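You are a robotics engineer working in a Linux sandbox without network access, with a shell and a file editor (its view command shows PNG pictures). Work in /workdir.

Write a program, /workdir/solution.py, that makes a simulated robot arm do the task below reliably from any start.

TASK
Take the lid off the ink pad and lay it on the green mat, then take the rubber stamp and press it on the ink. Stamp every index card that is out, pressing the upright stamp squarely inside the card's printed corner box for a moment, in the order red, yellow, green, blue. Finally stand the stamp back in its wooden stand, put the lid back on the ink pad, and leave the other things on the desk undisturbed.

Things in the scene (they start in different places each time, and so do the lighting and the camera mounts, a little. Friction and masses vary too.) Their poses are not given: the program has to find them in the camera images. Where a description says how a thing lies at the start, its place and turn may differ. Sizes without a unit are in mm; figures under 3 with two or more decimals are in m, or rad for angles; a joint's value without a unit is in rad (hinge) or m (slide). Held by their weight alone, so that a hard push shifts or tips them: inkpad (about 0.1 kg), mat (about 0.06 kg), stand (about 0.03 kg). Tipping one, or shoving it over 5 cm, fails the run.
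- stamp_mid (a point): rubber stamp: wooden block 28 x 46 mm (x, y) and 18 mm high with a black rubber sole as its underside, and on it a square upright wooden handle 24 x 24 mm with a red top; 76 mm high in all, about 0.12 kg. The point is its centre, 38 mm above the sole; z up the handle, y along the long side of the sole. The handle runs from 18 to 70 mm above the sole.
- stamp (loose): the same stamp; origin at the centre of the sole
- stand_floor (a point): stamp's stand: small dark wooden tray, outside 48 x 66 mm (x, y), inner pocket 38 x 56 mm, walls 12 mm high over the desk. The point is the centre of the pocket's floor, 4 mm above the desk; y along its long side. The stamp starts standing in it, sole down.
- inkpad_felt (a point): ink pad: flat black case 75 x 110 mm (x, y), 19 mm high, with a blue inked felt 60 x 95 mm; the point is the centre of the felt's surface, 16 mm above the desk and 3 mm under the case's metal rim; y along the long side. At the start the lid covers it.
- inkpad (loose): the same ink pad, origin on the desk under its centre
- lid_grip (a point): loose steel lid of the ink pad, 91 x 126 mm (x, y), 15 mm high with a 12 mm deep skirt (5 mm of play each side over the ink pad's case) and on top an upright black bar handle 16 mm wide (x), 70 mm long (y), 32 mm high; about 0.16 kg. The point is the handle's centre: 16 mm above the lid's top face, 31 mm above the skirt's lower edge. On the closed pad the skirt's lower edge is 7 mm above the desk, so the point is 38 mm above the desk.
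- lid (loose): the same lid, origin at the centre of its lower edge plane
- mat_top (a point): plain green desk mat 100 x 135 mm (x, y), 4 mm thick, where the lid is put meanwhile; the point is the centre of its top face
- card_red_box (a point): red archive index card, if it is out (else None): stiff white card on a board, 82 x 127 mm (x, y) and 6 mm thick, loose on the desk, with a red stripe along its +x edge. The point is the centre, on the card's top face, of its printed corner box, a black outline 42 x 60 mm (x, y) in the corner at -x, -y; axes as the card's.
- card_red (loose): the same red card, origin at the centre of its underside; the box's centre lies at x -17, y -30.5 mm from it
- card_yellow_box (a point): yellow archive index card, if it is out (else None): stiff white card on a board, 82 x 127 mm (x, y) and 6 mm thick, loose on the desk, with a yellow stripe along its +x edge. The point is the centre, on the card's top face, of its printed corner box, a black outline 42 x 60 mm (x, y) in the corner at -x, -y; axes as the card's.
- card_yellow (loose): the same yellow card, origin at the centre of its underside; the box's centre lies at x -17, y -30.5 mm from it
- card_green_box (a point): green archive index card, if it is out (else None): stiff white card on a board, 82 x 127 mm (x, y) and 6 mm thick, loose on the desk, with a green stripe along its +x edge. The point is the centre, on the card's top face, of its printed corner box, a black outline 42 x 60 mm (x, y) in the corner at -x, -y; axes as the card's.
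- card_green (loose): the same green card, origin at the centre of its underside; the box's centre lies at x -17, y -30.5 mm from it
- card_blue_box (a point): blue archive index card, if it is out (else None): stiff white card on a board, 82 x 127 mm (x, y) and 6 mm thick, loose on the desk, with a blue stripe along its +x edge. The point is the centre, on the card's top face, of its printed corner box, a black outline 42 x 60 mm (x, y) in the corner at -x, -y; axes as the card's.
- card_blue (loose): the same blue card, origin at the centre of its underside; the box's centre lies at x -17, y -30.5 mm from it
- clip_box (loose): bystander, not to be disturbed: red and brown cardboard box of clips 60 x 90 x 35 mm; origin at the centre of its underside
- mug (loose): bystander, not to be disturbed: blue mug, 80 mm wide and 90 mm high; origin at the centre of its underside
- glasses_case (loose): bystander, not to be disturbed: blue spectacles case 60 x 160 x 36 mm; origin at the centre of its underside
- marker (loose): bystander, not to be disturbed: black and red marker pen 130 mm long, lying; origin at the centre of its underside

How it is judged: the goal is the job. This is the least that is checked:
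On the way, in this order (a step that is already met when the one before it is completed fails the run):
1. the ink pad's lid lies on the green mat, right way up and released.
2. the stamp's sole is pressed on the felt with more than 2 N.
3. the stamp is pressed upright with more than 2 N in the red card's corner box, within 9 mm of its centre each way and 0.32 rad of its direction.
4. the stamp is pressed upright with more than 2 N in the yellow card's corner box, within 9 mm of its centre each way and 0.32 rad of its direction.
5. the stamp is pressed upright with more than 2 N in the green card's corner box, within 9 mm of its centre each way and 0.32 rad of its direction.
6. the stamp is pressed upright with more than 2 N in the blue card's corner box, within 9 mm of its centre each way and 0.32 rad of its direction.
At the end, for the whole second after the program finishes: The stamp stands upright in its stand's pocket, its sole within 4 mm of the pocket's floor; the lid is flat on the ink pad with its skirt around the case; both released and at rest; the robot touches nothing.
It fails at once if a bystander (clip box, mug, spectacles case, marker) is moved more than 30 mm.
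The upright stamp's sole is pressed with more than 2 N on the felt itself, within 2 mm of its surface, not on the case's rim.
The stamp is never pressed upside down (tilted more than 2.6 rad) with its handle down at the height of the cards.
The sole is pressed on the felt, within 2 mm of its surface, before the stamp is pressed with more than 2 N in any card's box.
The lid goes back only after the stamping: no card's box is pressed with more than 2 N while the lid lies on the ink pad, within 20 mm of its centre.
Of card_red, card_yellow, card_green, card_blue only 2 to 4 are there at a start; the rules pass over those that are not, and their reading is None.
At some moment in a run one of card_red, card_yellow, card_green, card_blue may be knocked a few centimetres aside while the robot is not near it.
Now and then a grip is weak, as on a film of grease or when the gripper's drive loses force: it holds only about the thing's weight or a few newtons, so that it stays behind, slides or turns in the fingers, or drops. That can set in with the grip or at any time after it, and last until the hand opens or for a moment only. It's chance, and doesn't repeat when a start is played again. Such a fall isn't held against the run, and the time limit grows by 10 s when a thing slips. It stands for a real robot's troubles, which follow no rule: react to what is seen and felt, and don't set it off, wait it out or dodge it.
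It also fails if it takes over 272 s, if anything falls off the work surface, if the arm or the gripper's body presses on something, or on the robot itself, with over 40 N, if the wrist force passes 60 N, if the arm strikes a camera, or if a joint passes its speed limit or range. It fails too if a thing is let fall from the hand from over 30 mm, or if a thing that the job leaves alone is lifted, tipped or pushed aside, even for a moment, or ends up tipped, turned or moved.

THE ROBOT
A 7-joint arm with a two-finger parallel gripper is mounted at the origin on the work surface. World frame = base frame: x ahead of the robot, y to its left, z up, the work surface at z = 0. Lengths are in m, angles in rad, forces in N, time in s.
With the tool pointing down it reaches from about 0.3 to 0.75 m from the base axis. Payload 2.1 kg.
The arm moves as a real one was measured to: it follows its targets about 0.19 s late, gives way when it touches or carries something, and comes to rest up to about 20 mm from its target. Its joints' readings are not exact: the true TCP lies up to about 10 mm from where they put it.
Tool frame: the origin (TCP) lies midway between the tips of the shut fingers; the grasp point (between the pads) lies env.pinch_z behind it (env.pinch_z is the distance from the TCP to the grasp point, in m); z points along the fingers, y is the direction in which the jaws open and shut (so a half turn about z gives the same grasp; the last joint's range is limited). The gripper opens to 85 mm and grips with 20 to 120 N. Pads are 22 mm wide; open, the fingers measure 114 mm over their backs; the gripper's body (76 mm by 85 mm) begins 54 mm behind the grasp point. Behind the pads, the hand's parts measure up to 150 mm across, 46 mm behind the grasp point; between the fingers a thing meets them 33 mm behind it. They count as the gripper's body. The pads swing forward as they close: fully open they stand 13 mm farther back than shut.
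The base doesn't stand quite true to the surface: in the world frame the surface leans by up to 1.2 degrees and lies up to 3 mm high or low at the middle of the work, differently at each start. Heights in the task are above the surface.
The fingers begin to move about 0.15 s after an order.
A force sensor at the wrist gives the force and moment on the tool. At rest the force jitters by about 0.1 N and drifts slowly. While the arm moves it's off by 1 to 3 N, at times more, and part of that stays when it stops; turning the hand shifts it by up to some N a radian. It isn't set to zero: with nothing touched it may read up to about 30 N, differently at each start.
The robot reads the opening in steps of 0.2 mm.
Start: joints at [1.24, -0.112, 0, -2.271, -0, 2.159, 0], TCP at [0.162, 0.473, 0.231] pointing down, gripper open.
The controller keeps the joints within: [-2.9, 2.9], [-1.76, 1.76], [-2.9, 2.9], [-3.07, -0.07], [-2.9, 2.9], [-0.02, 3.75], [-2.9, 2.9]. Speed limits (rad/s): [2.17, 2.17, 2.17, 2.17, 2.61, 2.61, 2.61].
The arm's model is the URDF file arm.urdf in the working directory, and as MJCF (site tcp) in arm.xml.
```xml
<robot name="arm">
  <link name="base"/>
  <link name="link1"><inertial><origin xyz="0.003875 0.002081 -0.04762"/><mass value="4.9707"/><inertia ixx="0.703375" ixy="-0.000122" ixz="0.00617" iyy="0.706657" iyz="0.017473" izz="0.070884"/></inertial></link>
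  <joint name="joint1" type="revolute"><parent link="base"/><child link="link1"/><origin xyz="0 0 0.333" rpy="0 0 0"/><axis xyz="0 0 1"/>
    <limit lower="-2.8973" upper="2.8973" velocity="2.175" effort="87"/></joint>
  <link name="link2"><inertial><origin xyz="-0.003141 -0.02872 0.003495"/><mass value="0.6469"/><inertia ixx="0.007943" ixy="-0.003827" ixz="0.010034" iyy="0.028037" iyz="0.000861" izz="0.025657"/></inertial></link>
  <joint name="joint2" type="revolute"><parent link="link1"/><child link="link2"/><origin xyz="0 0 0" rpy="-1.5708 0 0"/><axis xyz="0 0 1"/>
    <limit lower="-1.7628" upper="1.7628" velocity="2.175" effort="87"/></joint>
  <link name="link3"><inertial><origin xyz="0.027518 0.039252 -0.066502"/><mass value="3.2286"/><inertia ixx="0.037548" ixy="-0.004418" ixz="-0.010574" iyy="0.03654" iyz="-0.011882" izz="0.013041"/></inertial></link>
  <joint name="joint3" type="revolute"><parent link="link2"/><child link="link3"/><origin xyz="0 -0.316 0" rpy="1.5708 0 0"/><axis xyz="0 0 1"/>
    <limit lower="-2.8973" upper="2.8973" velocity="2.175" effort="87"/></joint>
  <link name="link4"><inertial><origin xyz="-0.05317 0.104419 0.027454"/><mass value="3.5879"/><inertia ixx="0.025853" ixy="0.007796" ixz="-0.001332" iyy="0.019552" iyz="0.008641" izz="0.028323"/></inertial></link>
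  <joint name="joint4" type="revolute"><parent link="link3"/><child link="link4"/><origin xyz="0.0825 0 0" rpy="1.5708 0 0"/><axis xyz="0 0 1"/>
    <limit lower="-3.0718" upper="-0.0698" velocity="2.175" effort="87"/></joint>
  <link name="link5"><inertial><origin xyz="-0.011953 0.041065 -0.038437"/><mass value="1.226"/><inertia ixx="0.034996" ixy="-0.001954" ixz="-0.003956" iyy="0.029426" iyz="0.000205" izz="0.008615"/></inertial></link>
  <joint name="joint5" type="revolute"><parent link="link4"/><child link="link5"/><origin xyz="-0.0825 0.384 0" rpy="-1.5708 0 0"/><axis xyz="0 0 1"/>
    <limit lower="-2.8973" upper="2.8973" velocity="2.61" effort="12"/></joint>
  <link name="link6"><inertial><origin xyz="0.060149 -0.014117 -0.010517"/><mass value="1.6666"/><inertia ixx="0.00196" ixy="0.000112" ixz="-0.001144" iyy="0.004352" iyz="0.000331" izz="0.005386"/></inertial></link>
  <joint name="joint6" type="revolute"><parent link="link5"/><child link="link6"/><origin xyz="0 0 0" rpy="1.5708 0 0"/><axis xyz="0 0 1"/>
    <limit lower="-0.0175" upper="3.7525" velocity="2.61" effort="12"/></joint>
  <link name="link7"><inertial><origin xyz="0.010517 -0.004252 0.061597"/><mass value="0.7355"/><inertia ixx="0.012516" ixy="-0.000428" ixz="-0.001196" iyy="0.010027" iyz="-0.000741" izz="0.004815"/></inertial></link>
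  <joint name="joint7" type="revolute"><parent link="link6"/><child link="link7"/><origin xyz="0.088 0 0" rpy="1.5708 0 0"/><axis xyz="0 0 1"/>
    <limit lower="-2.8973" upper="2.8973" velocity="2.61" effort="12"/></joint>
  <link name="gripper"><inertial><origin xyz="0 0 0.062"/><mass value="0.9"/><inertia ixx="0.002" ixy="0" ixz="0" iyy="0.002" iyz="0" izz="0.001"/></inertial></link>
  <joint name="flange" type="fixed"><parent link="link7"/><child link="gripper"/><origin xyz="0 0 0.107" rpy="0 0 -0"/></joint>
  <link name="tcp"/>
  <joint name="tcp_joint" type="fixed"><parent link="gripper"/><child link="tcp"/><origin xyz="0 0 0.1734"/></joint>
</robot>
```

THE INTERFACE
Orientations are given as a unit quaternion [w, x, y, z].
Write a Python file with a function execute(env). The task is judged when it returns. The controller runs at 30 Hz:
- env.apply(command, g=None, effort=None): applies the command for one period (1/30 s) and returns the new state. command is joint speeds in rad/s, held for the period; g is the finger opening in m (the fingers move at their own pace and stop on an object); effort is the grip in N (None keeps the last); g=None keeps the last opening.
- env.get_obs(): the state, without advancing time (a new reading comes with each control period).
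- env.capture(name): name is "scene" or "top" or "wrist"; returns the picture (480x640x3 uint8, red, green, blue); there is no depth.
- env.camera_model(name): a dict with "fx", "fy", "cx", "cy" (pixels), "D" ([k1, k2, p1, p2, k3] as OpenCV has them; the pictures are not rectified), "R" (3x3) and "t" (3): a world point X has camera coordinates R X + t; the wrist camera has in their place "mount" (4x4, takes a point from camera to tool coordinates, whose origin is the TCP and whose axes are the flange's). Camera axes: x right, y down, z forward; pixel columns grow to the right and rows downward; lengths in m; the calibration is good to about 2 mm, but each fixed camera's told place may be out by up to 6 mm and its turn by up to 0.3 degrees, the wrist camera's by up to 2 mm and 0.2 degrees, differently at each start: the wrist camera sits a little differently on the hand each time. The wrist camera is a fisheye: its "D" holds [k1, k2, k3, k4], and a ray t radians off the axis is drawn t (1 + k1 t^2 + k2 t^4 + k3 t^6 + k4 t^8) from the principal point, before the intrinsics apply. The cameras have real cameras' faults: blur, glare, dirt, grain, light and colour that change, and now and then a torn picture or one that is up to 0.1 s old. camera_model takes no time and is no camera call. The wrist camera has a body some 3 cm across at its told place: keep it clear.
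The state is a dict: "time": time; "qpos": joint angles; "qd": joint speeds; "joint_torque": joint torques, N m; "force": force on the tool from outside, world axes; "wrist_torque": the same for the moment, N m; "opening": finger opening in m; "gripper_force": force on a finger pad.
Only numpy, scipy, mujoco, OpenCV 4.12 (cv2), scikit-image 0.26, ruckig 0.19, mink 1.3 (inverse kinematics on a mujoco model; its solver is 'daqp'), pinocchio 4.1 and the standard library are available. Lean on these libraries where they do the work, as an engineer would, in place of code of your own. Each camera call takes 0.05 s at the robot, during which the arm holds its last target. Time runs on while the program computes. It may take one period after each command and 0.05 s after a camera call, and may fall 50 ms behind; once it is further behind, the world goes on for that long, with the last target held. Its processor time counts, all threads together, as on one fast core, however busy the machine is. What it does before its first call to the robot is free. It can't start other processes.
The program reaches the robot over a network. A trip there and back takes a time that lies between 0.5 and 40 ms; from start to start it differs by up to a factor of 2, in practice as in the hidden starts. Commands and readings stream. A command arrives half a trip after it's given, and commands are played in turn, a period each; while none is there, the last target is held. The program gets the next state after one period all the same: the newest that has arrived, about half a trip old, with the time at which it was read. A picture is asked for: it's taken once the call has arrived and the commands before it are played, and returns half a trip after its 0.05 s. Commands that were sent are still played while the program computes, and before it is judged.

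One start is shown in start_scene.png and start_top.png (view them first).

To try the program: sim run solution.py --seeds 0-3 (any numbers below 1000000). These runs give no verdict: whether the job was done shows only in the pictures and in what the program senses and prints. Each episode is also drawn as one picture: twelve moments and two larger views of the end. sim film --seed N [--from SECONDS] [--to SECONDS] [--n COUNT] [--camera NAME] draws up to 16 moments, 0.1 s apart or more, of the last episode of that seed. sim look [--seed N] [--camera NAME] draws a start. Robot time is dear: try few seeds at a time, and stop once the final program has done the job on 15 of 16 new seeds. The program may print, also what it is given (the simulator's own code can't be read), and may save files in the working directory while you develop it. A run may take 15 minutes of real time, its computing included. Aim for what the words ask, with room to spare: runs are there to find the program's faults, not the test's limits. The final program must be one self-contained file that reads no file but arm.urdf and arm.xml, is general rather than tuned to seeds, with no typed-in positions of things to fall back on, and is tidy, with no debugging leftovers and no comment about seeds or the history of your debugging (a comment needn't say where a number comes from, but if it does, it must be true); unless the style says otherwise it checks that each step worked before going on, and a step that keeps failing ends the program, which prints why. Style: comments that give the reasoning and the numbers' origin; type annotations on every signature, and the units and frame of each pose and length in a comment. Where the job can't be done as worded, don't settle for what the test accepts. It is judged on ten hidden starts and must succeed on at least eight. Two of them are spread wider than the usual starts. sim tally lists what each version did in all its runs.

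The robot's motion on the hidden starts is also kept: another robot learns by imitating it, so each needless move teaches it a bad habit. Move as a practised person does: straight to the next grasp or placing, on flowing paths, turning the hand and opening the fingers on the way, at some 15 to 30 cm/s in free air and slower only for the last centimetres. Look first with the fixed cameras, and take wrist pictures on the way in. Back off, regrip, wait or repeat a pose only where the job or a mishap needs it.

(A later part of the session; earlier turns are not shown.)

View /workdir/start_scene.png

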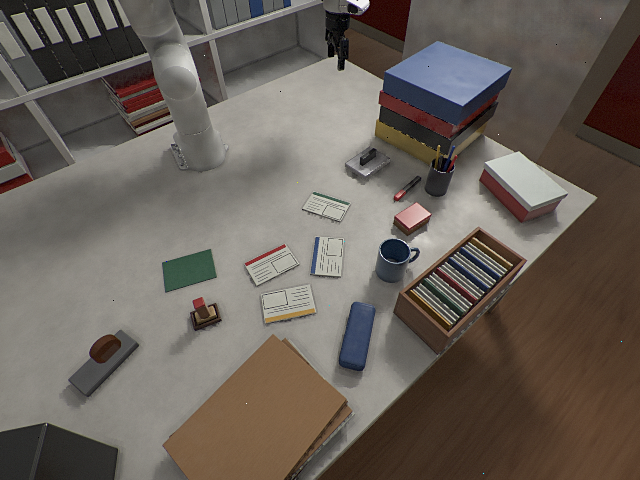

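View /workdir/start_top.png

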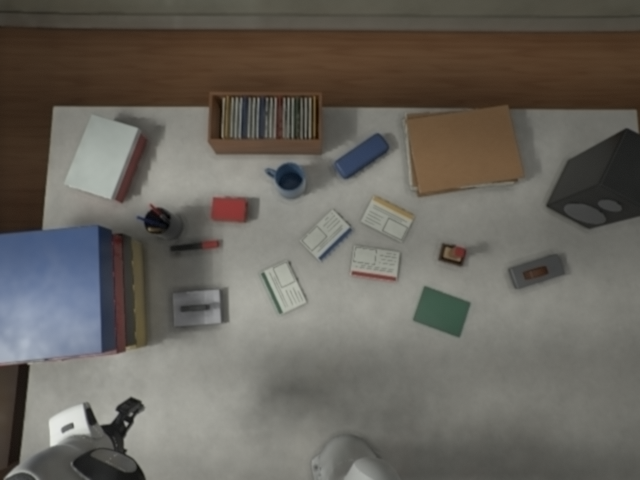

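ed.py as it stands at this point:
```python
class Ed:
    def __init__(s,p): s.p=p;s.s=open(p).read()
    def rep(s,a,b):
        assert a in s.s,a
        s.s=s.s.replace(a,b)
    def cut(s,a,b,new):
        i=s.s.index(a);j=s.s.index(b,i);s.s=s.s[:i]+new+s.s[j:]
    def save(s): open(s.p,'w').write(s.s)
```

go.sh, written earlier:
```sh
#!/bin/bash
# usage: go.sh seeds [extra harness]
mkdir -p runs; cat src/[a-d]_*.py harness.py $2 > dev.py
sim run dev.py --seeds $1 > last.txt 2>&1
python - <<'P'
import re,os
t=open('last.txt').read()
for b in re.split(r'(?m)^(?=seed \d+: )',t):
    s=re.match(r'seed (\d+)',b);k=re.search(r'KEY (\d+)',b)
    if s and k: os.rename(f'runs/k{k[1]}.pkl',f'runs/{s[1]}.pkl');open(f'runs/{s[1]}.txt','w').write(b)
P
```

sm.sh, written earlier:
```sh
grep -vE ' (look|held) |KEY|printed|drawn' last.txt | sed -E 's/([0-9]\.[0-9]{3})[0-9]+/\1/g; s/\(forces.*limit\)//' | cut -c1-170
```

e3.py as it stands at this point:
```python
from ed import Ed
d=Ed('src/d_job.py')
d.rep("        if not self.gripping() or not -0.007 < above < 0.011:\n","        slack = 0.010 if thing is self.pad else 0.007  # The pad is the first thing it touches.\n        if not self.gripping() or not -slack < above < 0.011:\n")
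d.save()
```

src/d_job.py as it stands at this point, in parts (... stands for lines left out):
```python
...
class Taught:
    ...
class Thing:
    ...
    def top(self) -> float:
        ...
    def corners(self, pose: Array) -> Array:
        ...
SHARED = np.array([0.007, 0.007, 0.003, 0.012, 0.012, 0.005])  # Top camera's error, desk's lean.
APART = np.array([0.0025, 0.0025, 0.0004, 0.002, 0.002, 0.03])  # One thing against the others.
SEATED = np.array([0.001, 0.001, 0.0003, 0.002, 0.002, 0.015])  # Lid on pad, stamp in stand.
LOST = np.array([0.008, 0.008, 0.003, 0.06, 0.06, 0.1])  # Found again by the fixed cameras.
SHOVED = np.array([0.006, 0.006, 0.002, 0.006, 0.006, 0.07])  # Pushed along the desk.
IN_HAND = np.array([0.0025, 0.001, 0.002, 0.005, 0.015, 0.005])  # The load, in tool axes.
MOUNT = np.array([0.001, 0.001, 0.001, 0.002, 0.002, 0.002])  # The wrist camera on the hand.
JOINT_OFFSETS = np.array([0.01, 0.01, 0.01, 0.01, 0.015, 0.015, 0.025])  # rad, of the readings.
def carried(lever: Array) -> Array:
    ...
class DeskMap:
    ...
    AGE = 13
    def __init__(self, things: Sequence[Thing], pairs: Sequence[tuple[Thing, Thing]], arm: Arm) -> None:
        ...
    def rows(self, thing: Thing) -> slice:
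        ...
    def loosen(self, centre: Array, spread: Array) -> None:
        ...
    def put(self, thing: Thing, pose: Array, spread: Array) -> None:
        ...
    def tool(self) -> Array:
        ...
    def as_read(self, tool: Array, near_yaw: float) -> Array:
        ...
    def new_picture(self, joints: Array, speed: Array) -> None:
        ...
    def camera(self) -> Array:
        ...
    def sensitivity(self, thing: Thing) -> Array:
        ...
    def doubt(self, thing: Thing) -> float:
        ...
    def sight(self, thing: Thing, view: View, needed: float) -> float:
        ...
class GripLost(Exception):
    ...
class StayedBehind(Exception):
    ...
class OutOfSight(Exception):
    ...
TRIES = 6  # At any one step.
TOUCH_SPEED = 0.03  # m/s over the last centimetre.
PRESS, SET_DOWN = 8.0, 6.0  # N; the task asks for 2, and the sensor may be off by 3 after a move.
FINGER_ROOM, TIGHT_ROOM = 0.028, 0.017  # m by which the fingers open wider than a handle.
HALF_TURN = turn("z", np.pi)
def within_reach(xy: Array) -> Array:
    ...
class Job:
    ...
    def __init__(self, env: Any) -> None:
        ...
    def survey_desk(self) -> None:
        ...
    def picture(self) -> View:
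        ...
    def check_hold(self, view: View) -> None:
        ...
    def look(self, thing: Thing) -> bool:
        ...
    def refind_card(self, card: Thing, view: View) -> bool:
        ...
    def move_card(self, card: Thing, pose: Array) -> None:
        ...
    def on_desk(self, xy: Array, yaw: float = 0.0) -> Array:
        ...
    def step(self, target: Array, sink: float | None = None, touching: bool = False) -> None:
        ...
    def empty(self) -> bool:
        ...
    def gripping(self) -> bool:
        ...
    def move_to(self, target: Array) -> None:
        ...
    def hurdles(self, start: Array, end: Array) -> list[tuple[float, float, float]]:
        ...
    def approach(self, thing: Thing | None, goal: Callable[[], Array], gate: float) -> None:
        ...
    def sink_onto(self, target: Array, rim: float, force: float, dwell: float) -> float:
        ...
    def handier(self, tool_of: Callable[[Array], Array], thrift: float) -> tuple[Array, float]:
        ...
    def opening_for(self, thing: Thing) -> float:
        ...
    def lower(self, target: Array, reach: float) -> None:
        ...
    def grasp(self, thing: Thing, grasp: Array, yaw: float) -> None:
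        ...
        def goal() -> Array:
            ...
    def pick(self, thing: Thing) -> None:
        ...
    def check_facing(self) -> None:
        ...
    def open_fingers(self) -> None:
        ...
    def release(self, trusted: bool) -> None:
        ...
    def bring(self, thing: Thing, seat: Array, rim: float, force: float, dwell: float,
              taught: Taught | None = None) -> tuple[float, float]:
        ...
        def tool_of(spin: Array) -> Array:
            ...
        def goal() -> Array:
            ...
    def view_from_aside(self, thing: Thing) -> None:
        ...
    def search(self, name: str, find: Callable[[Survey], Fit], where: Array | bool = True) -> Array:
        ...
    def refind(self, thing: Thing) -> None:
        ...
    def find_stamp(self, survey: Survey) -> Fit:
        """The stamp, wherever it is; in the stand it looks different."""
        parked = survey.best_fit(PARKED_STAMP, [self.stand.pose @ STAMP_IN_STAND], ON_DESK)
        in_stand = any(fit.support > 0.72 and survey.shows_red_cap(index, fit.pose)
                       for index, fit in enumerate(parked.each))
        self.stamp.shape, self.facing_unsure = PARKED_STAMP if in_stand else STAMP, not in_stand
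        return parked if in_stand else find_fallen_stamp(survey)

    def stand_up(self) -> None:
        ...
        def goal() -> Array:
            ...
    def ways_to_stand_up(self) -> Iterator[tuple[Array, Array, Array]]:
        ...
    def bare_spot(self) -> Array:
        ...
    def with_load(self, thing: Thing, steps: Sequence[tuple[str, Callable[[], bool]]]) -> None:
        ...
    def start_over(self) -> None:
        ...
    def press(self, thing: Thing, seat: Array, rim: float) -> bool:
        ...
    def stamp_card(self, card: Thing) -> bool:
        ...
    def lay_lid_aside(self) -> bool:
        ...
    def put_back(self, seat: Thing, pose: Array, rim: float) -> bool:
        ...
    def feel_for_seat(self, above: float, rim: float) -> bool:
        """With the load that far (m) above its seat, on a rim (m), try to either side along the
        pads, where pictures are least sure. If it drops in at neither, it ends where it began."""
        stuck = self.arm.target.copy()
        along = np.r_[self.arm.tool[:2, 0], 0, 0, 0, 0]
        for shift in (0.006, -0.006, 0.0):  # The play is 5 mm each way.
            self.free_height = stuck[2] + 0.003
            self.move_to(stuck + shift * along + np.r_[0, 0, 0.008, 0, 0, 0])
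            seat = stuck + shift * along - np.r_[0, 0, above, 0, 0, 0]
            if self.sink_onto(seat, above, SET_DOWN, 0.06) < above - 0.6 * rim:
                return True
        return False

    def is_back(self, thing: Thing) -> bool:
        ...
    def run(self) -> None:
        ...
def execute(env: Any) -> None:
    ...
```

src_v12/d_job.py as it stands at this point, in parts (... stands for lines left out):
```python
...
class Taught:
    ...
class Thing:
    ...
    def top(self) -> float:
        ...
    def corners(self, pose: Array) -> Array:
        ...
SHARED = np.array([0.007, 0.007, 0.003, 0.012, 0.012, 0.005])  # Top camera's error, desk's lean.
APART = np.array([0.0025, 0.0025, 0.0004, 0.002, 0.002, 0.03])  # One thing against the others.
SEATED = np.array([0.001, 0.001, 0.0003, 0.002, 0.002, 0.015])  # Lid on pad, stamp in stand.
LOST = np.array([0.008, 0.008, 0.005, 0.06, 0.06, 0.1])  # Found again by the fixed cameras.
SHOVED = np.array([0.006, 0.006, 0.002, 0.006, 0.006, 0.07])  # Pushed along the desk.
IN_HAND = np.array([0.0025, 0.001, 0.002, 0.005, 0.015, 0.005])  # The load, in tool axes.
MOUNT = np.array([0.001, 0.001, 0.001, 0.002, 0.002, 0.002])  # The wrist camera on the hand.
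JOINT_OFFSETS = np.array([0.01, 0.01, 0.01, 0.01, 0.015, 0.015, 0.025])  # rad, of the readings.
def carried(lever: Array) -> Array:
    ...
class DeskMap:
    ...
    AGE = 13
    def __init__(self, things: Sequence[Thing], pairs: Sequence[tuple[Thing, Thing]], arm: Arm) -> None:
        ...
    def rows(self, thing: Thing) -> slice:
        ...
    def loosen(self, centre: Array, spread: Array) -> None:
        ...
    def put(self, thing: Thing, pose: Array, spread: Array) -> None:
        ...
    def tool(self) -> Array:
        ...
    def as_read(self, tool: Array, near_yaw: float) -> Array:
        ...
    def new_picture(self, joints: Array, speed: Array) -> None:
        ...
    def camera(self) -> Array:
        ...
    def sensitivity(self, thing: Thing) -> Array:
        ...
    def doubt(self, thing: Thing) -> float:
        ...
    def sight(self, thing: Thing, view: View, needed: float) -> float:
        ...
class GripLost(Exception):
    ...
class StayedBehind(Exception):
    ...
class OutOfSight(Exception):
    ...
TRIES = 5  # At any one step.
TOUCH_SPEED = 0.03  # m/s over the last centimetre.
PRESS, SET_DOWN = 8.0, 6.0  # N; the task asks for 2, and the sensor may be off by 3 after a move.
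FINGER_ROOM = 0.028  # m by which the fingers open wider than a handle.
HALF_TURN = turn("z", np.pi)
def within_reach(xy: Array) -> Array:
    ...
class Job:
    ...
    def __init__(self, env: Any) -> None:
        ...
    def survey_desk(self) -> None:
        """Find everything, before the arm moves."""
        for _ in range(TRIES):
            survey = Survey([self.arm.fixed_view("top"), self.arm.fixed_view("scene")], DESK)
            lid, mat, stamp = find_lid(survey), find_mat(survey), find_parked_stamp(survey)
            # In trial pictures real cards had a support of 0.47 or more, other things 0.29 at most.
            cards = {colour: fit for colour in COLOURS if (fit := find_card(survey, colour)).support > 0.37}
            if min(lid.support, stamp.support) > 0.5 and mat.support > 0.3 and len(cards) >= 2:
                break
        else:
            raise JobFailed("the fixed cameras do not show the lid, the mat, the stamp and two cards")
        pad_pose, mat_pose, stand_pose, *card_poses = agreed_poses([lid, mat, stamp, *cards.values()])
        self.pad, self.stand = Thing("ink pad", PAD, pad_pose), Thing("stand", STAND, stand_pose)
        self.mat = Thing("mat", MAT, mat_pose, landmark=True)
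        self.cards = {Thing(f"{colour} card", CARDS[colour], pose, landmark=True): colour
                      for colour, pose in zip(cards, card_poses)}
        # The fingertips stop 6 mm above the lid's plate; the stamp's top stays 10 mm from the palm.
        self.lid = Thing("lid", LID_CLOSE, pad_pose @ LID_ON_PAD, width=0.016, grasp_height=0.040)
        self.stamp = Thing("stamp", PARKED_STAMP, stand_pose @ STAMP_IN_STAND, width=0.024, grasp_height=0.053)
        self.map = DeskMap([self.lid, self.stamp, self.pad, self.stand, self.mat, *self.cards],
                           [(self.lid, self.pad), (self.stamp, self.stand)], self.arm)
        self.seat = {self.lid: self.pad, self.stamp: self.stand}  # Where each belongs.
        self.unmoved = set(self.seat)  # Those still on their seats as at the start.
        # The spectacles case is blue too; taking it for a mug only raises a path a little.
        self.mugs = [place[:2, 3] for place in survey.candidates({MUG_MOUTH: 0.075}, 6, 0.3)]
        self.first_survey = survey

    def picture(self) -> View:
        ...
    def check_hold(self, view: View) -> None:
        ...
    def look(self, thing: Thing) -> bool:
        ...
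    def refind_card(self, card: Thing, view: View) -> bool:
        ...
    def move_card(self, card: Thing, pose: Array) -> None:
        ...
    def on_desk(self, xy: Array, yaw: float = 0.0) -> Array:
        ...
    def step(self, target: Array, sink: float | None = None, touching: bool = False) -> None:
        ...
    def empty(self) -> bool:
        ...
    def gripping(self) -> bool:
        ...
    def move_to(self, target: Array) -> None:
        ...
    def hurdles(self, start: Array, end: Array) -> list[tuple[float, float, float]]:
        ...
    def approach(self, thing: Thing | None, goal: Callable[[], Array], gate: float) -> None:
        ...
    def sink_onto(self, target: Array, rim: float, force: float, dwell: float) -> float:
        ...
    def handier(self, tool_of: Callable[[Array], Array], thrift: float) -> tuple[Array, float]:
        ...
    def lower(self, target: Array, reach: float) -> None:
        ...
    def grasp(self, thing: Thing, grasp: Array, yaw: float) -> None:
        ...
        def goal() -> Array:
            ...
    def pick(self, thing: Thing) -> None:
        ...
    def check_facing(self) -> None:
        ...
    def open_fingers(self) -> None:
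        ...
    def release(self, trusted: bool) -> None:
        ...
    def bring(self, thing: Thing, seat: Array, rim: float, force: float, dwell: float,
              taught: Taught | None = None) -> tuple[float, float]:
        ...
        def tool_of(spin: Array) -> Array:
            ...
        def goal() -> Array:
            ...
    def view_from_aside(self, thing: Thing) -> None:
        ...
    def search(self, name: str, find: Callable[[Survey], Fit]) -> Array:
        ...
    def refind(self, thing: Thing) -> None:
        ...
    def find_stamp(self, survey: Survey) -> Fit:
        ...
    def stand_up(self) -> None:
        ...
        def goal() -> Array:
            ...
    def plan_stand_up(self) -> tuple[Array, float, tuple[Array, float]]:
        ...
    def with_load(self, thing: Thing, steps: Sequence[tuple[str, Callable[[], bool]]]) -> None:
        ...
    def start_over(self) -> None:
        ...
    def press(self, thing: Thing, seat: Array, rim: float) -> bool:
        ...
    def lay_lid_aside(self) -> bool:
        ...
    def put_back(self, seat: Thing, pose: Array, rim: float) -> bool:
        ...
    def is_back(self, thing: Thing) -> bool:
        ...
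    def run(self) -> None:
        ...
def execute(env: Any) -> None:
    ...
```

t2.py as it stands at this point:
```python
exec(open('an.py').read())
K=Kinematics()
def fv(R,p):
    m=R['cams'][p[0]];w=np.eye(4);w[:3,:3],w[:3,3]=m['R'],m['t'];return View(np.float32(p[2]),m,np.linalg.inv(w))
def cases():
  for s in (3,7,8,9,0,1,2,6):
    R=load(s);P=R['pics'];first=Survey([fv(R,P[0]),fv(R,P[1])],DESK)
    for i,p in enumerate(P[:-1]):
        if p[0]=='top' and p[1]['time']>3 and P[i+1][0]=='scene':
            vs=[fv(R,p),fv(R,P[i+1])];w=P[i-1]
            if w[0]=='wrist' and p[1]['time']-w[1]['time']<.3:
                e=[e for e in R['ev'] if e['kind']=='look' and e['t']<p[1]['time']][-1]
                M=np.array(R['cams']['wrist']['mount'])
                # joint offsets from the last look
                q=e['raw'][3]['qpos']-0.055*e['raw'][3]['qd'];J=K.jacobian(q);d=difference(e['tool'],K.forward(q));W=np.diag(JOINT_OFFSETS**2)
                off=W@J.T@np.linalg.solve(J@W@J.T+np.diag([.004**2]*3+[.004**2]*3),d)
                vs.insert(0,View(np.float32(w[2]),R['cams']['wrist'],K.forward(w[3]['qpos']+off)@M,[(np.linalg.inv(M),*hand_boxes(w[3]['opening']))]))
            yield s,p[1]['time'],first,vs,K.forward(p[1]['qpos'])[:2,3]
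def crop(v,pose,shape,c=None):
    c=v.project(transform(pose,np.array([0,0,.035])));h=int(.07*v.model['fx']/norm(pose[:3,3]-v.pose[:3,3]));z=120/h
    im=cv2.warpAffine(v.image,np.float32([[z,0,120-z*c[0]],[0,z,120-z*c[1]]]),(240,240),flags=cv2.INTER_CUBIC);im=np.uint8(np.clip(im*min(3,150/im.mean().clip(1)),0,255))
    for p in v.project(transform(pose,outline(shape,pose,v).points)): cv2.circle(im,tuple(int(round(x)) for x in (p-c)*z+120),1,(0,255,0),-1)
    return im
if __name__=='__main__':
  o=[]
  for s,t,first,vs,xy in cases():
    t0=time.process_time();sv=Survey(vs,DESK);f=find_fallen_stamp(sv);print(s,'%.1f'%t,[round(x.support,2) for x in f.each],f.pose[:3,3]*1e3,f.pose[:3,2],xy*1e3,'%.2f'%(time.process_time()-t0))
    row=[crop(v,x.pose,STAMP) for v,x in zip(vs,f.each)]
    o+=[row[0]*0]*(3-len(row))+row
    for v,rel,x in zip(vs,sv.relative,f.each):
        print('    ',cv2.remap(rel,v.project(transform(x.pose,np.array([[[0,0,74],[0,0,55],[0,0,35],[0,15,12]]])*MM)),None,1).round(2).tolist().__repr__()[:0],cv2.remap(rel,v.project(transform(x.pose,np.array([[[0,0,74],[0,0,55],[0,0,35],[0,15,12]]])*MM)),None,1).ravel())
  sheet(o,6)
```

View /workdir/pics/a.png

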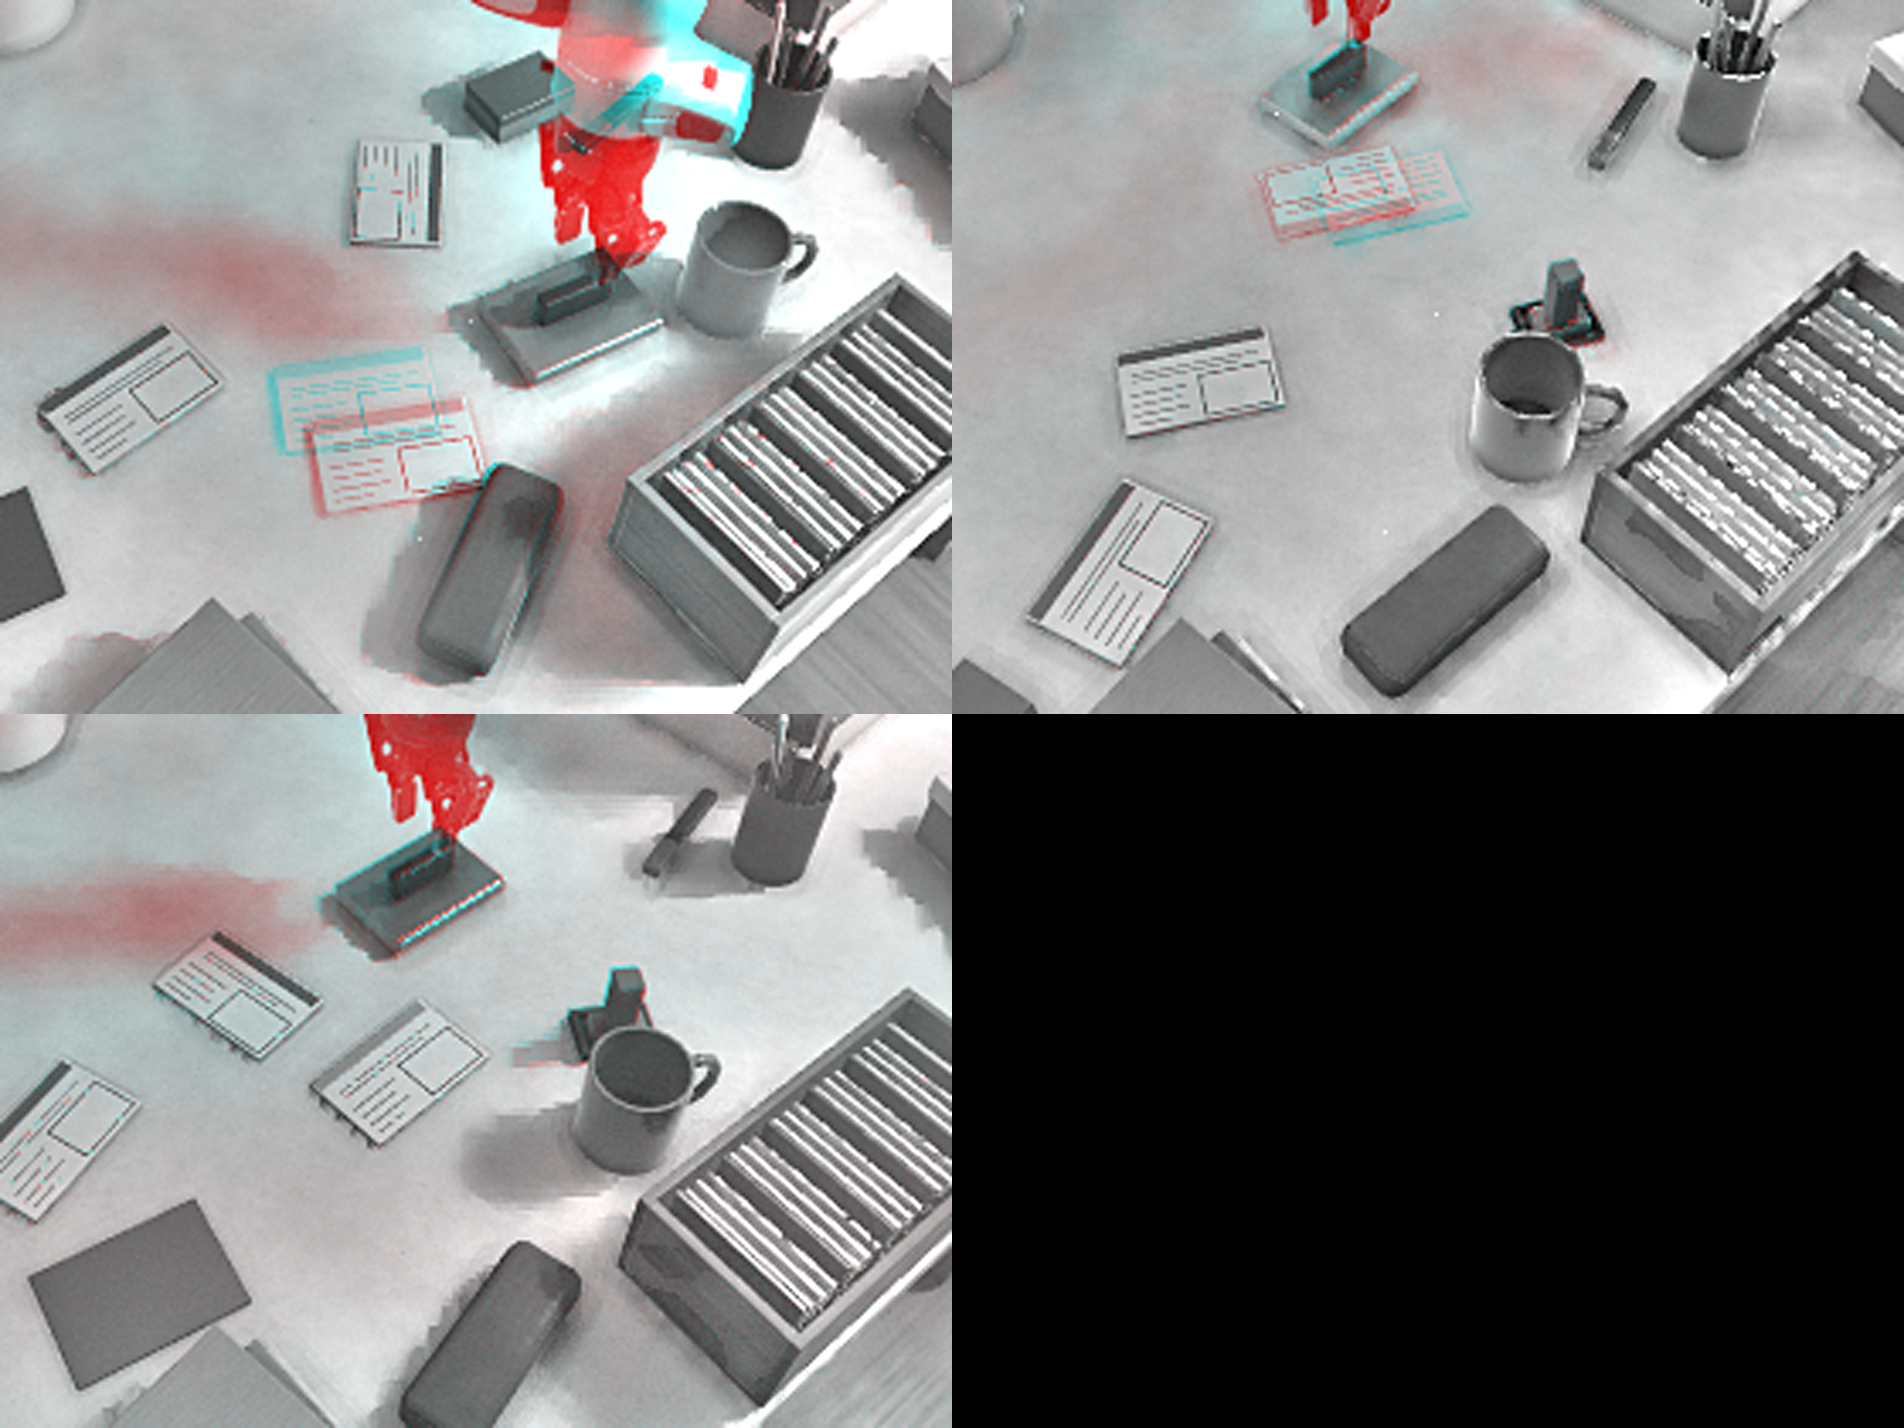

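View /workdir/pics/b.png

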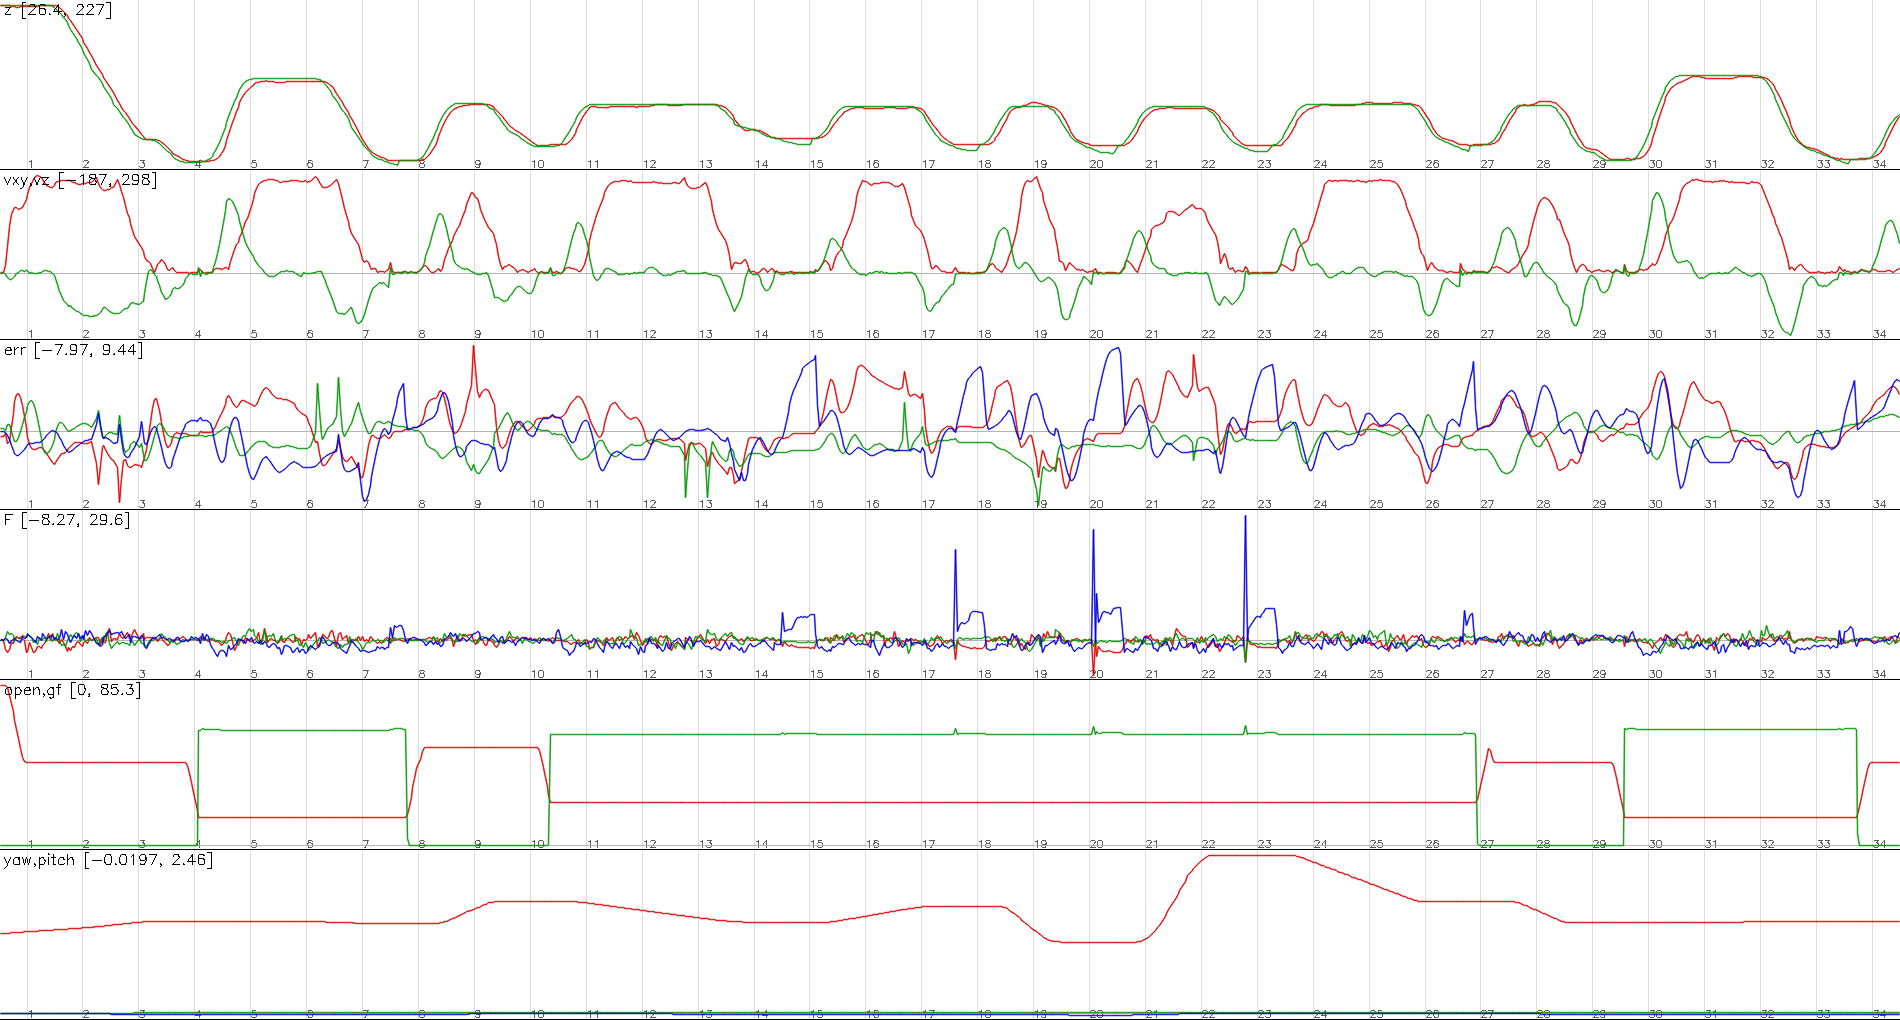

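```bash
cd /workdir && export OMP_NUM_THREADS=1 && cat > e12.py <<'E'
from ed import Ed
d=Ed('src/d_job.py')
d.rep('''                       for index, fit in enumerate(parked.each))
''','''                       for index, fit in enumerate(parked.each))
        # From above it looks much the same perched on the wall, so the slanting view must agree.
        in_stand = in_stand and parked.each[-1].support > 0.75 * self.parked_support
''')
d.rep('''        self.first_survey = survey
''','''        self.first_survey = survey
        self.parked_support = stamp.each[-1].support  # How well the scene camera sees it in its stand.
''')
d.rep('''        for shift in (0.006, -0.006, 0.0):  # The play is 5 mm each way.
            self.free_height = stuck[2] + 0.003
            self.move_to(stuck + shift * along + np.r_[0, 0, 0.008, 0, 0, 0])
''','''        for shift in (0.009, -0.009, 0.0):  # With 5 mm of play each way, this covers 14 mm.
            self.free_height = stuck[2] + rim
            self.move_to(stuck + shift * along + np.r_[0, 0, rim + 0.005, 0, 0, 0])
''')
d.save()
E
python e12.py; ./go.sh 107,108 x_d2.py; sh sm.sh | grep -v 'Done at'; sim tally | tail -2; cat > t13.py <<'E'
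exec(open('t2.py').read().split("if __name__")[0])
o=[]
for s in sys.argv[1:]:
    R=load(s);P=R['pics'];S=Survey([fv(R,P[0]),fv(R,P[1])],DESK)
    for f in (find_parked_stamp,find_lid):
        p=P[-3];c=fv(R,p).project(f(S).pose[:3,3]+(0,0,.02)).astype(int);o.append(cv2.resize(p[2][c[1]-36:c[1]+36,c[0]-48:c[0]+48],(480,360),interpolation=cv2.INTER_CUBIC))
sheet(o,4)
E
python t13.py 107 108
```

View /workdir/pics/a.png

```text
seed 107: ran (47.91 s, 1.7 s of it while the program computed)
  peaks : {'wrist_N': 10.31, 'joint_speed': 0.69}
    4.73 grip lid 0.014 60.841 [-0.1  0.5  1.5]
    8.49 touch 7.761 [ 1.3  0.1 -0.7]
    11.29 grip stamp 0.023 58.144 [0.5 0.3 1.2]
    14.57 touch 8.476 [ 1.4  1.3 -0.4]
    15.80 INJECT
    15.97 WEAK 13.895
    Lost the stamp at 16.4 s; looking for it.
    17.71 search stamp 0.776 [0.66, 0.0, 1.0] [602.5 -75.2   2. ] [  4.3  10.6 999.9]
    20.11 grip stamp 0.023 57.089 [1.2 0.9 2.3]
    20.38 WEAK 26.672
    The grip on the stamp is weak at 20.4 s; gripping anew.
    20.94 grip stamp 0.023 59.381 [-0.5 -1.1 -0.4]
    21.81 facing [100.   19.7]
    23.92 touch 7.826 [-2.1 -1.9  0.6]
    23.97 TRUTH red card sup 0.90 0.55 xyz [ 4.5 -0.9  0.9] yaw 0.008 tilt 0.005
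    27.27 touch 7.643 [-0.7  1.6  0.1]
    27.32 TRUTH green card sup 0.97 0.97 xyz [-0.7  0.4  0.1] yaw -0.010 tilt 0.005
    29.96 touch 9.423 [-0.5 -0.3 -0.8]
    30.01 TRUTH blue card sup 0.93 0.69 xyz [ 1.7  1.1 -0.8] yaw -0.002 tilt 0.008
    31.04 INJECT
    31.21 WEAK 5.176e-06
    Lost the stamp at 31.6 s; looking for it.
    32.90 search stamp 0.765 [0.59, 0.0, 1.0] [481.5 168.6   2.9] [  0.6  19.1 999.8]
    35.71 grip stamp 0.022 59.242 [0.4 0.3 2.3]
    36.58 facing [82.  19.7]
    38.76 touch 4.347 [-0.4 -0.7  3. ]
    41.59 grip lid 0.014 61.665 [ 0.6 -0.4  1.9]
    45.56 touch 3.682 [ 0.7  0.3 -0.2]
    DONE
seed 108: ran (34.52 s, 1.46 s of it while the program computed)
  peaks : {'wrist_N': 9.14, 'joint_speed': 0.69}
    3.13 grip lid 0.014 59.003 [-0.6 -0.4  1.2]
    5.44 touch 4.983 [0.7 0.1 1.2]
    10.03 grip stamp 0.022 58.706 [-0.2 -0.1  0.6]
    11.26 WEAK 13.188
    14.28 touch 7.233 [-1.5 -0.5 12. ]
    Could not ink the stamp at 14.5 s; trying again.
    16.28 grip stamp 0.023 59.442 [1.1 0.6 1.2]
    17.49 INJECT
    17.66 WEAK 5.246
    19.09 touch 7.738 [ -0.6   0.4 -22.9]
    Could not ink the stamp at 19.3 s; trying again.
    21.23 grip stamp 0.023 58.720 [1.5 0.6 1.7]
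    23.10 touch 6.491 [-1.  -2.1 -2.4]
    26.03 touch 8.016 [-2.  -0.2 -2.1]
    26.09 TRUTH red card sup 0.97 0.93 xyz [ 0.9  2.3 -2. ] yaw -0.000 tilt 0.013
    28.99 touch 7.965 [-0.2  0.3 -0.6]
    29.04 TRUTH blue card sup 1.00 0.53 xyz [ 0.   0.5 -1.5] yaw -0.010 tilt 0.010
    30.07 INJECT
    30.24 WEAK 0.335
    Lost the stamp at 30.6 s; looking for it.
    32.20 search stamp 0.759 [0.6, 0.0, 0.99] [404.2 -19.7  29.5] [-944.6 -264.1 -195.1]
    Stopped: the arm cannot reach the fallen stamp in a way that would stand it up.
2 run
version 23, dev.py: 1 runs, on seeds 107; peak wrist force 10 N, highest fall 35 mm, largest shift of a thing to be left alone 0 mm
version 24, dev.py: 2 runs, on seeds 107-108; peak wrist force 10 N, highest fall 39 mm, largest shift of a thing to be left alone 0 mm
Traceback (most recent call last):
  File "/workdir/t13.py", line 6, in <module>
    p=P[-3];c=fv(R,p).project(f(S).pose[:3,3]+(0,0,.02)).astype(int);o.append(cv2.resize(p[2][c[1]-36:c[1]+36,c[0]-48:c[0]+48],(480,360),interpolation=cv2.INTER_CUBIC))
              ~~^^^^^
  File "<string>", line 4, in fv
KeyError: 'R'
```

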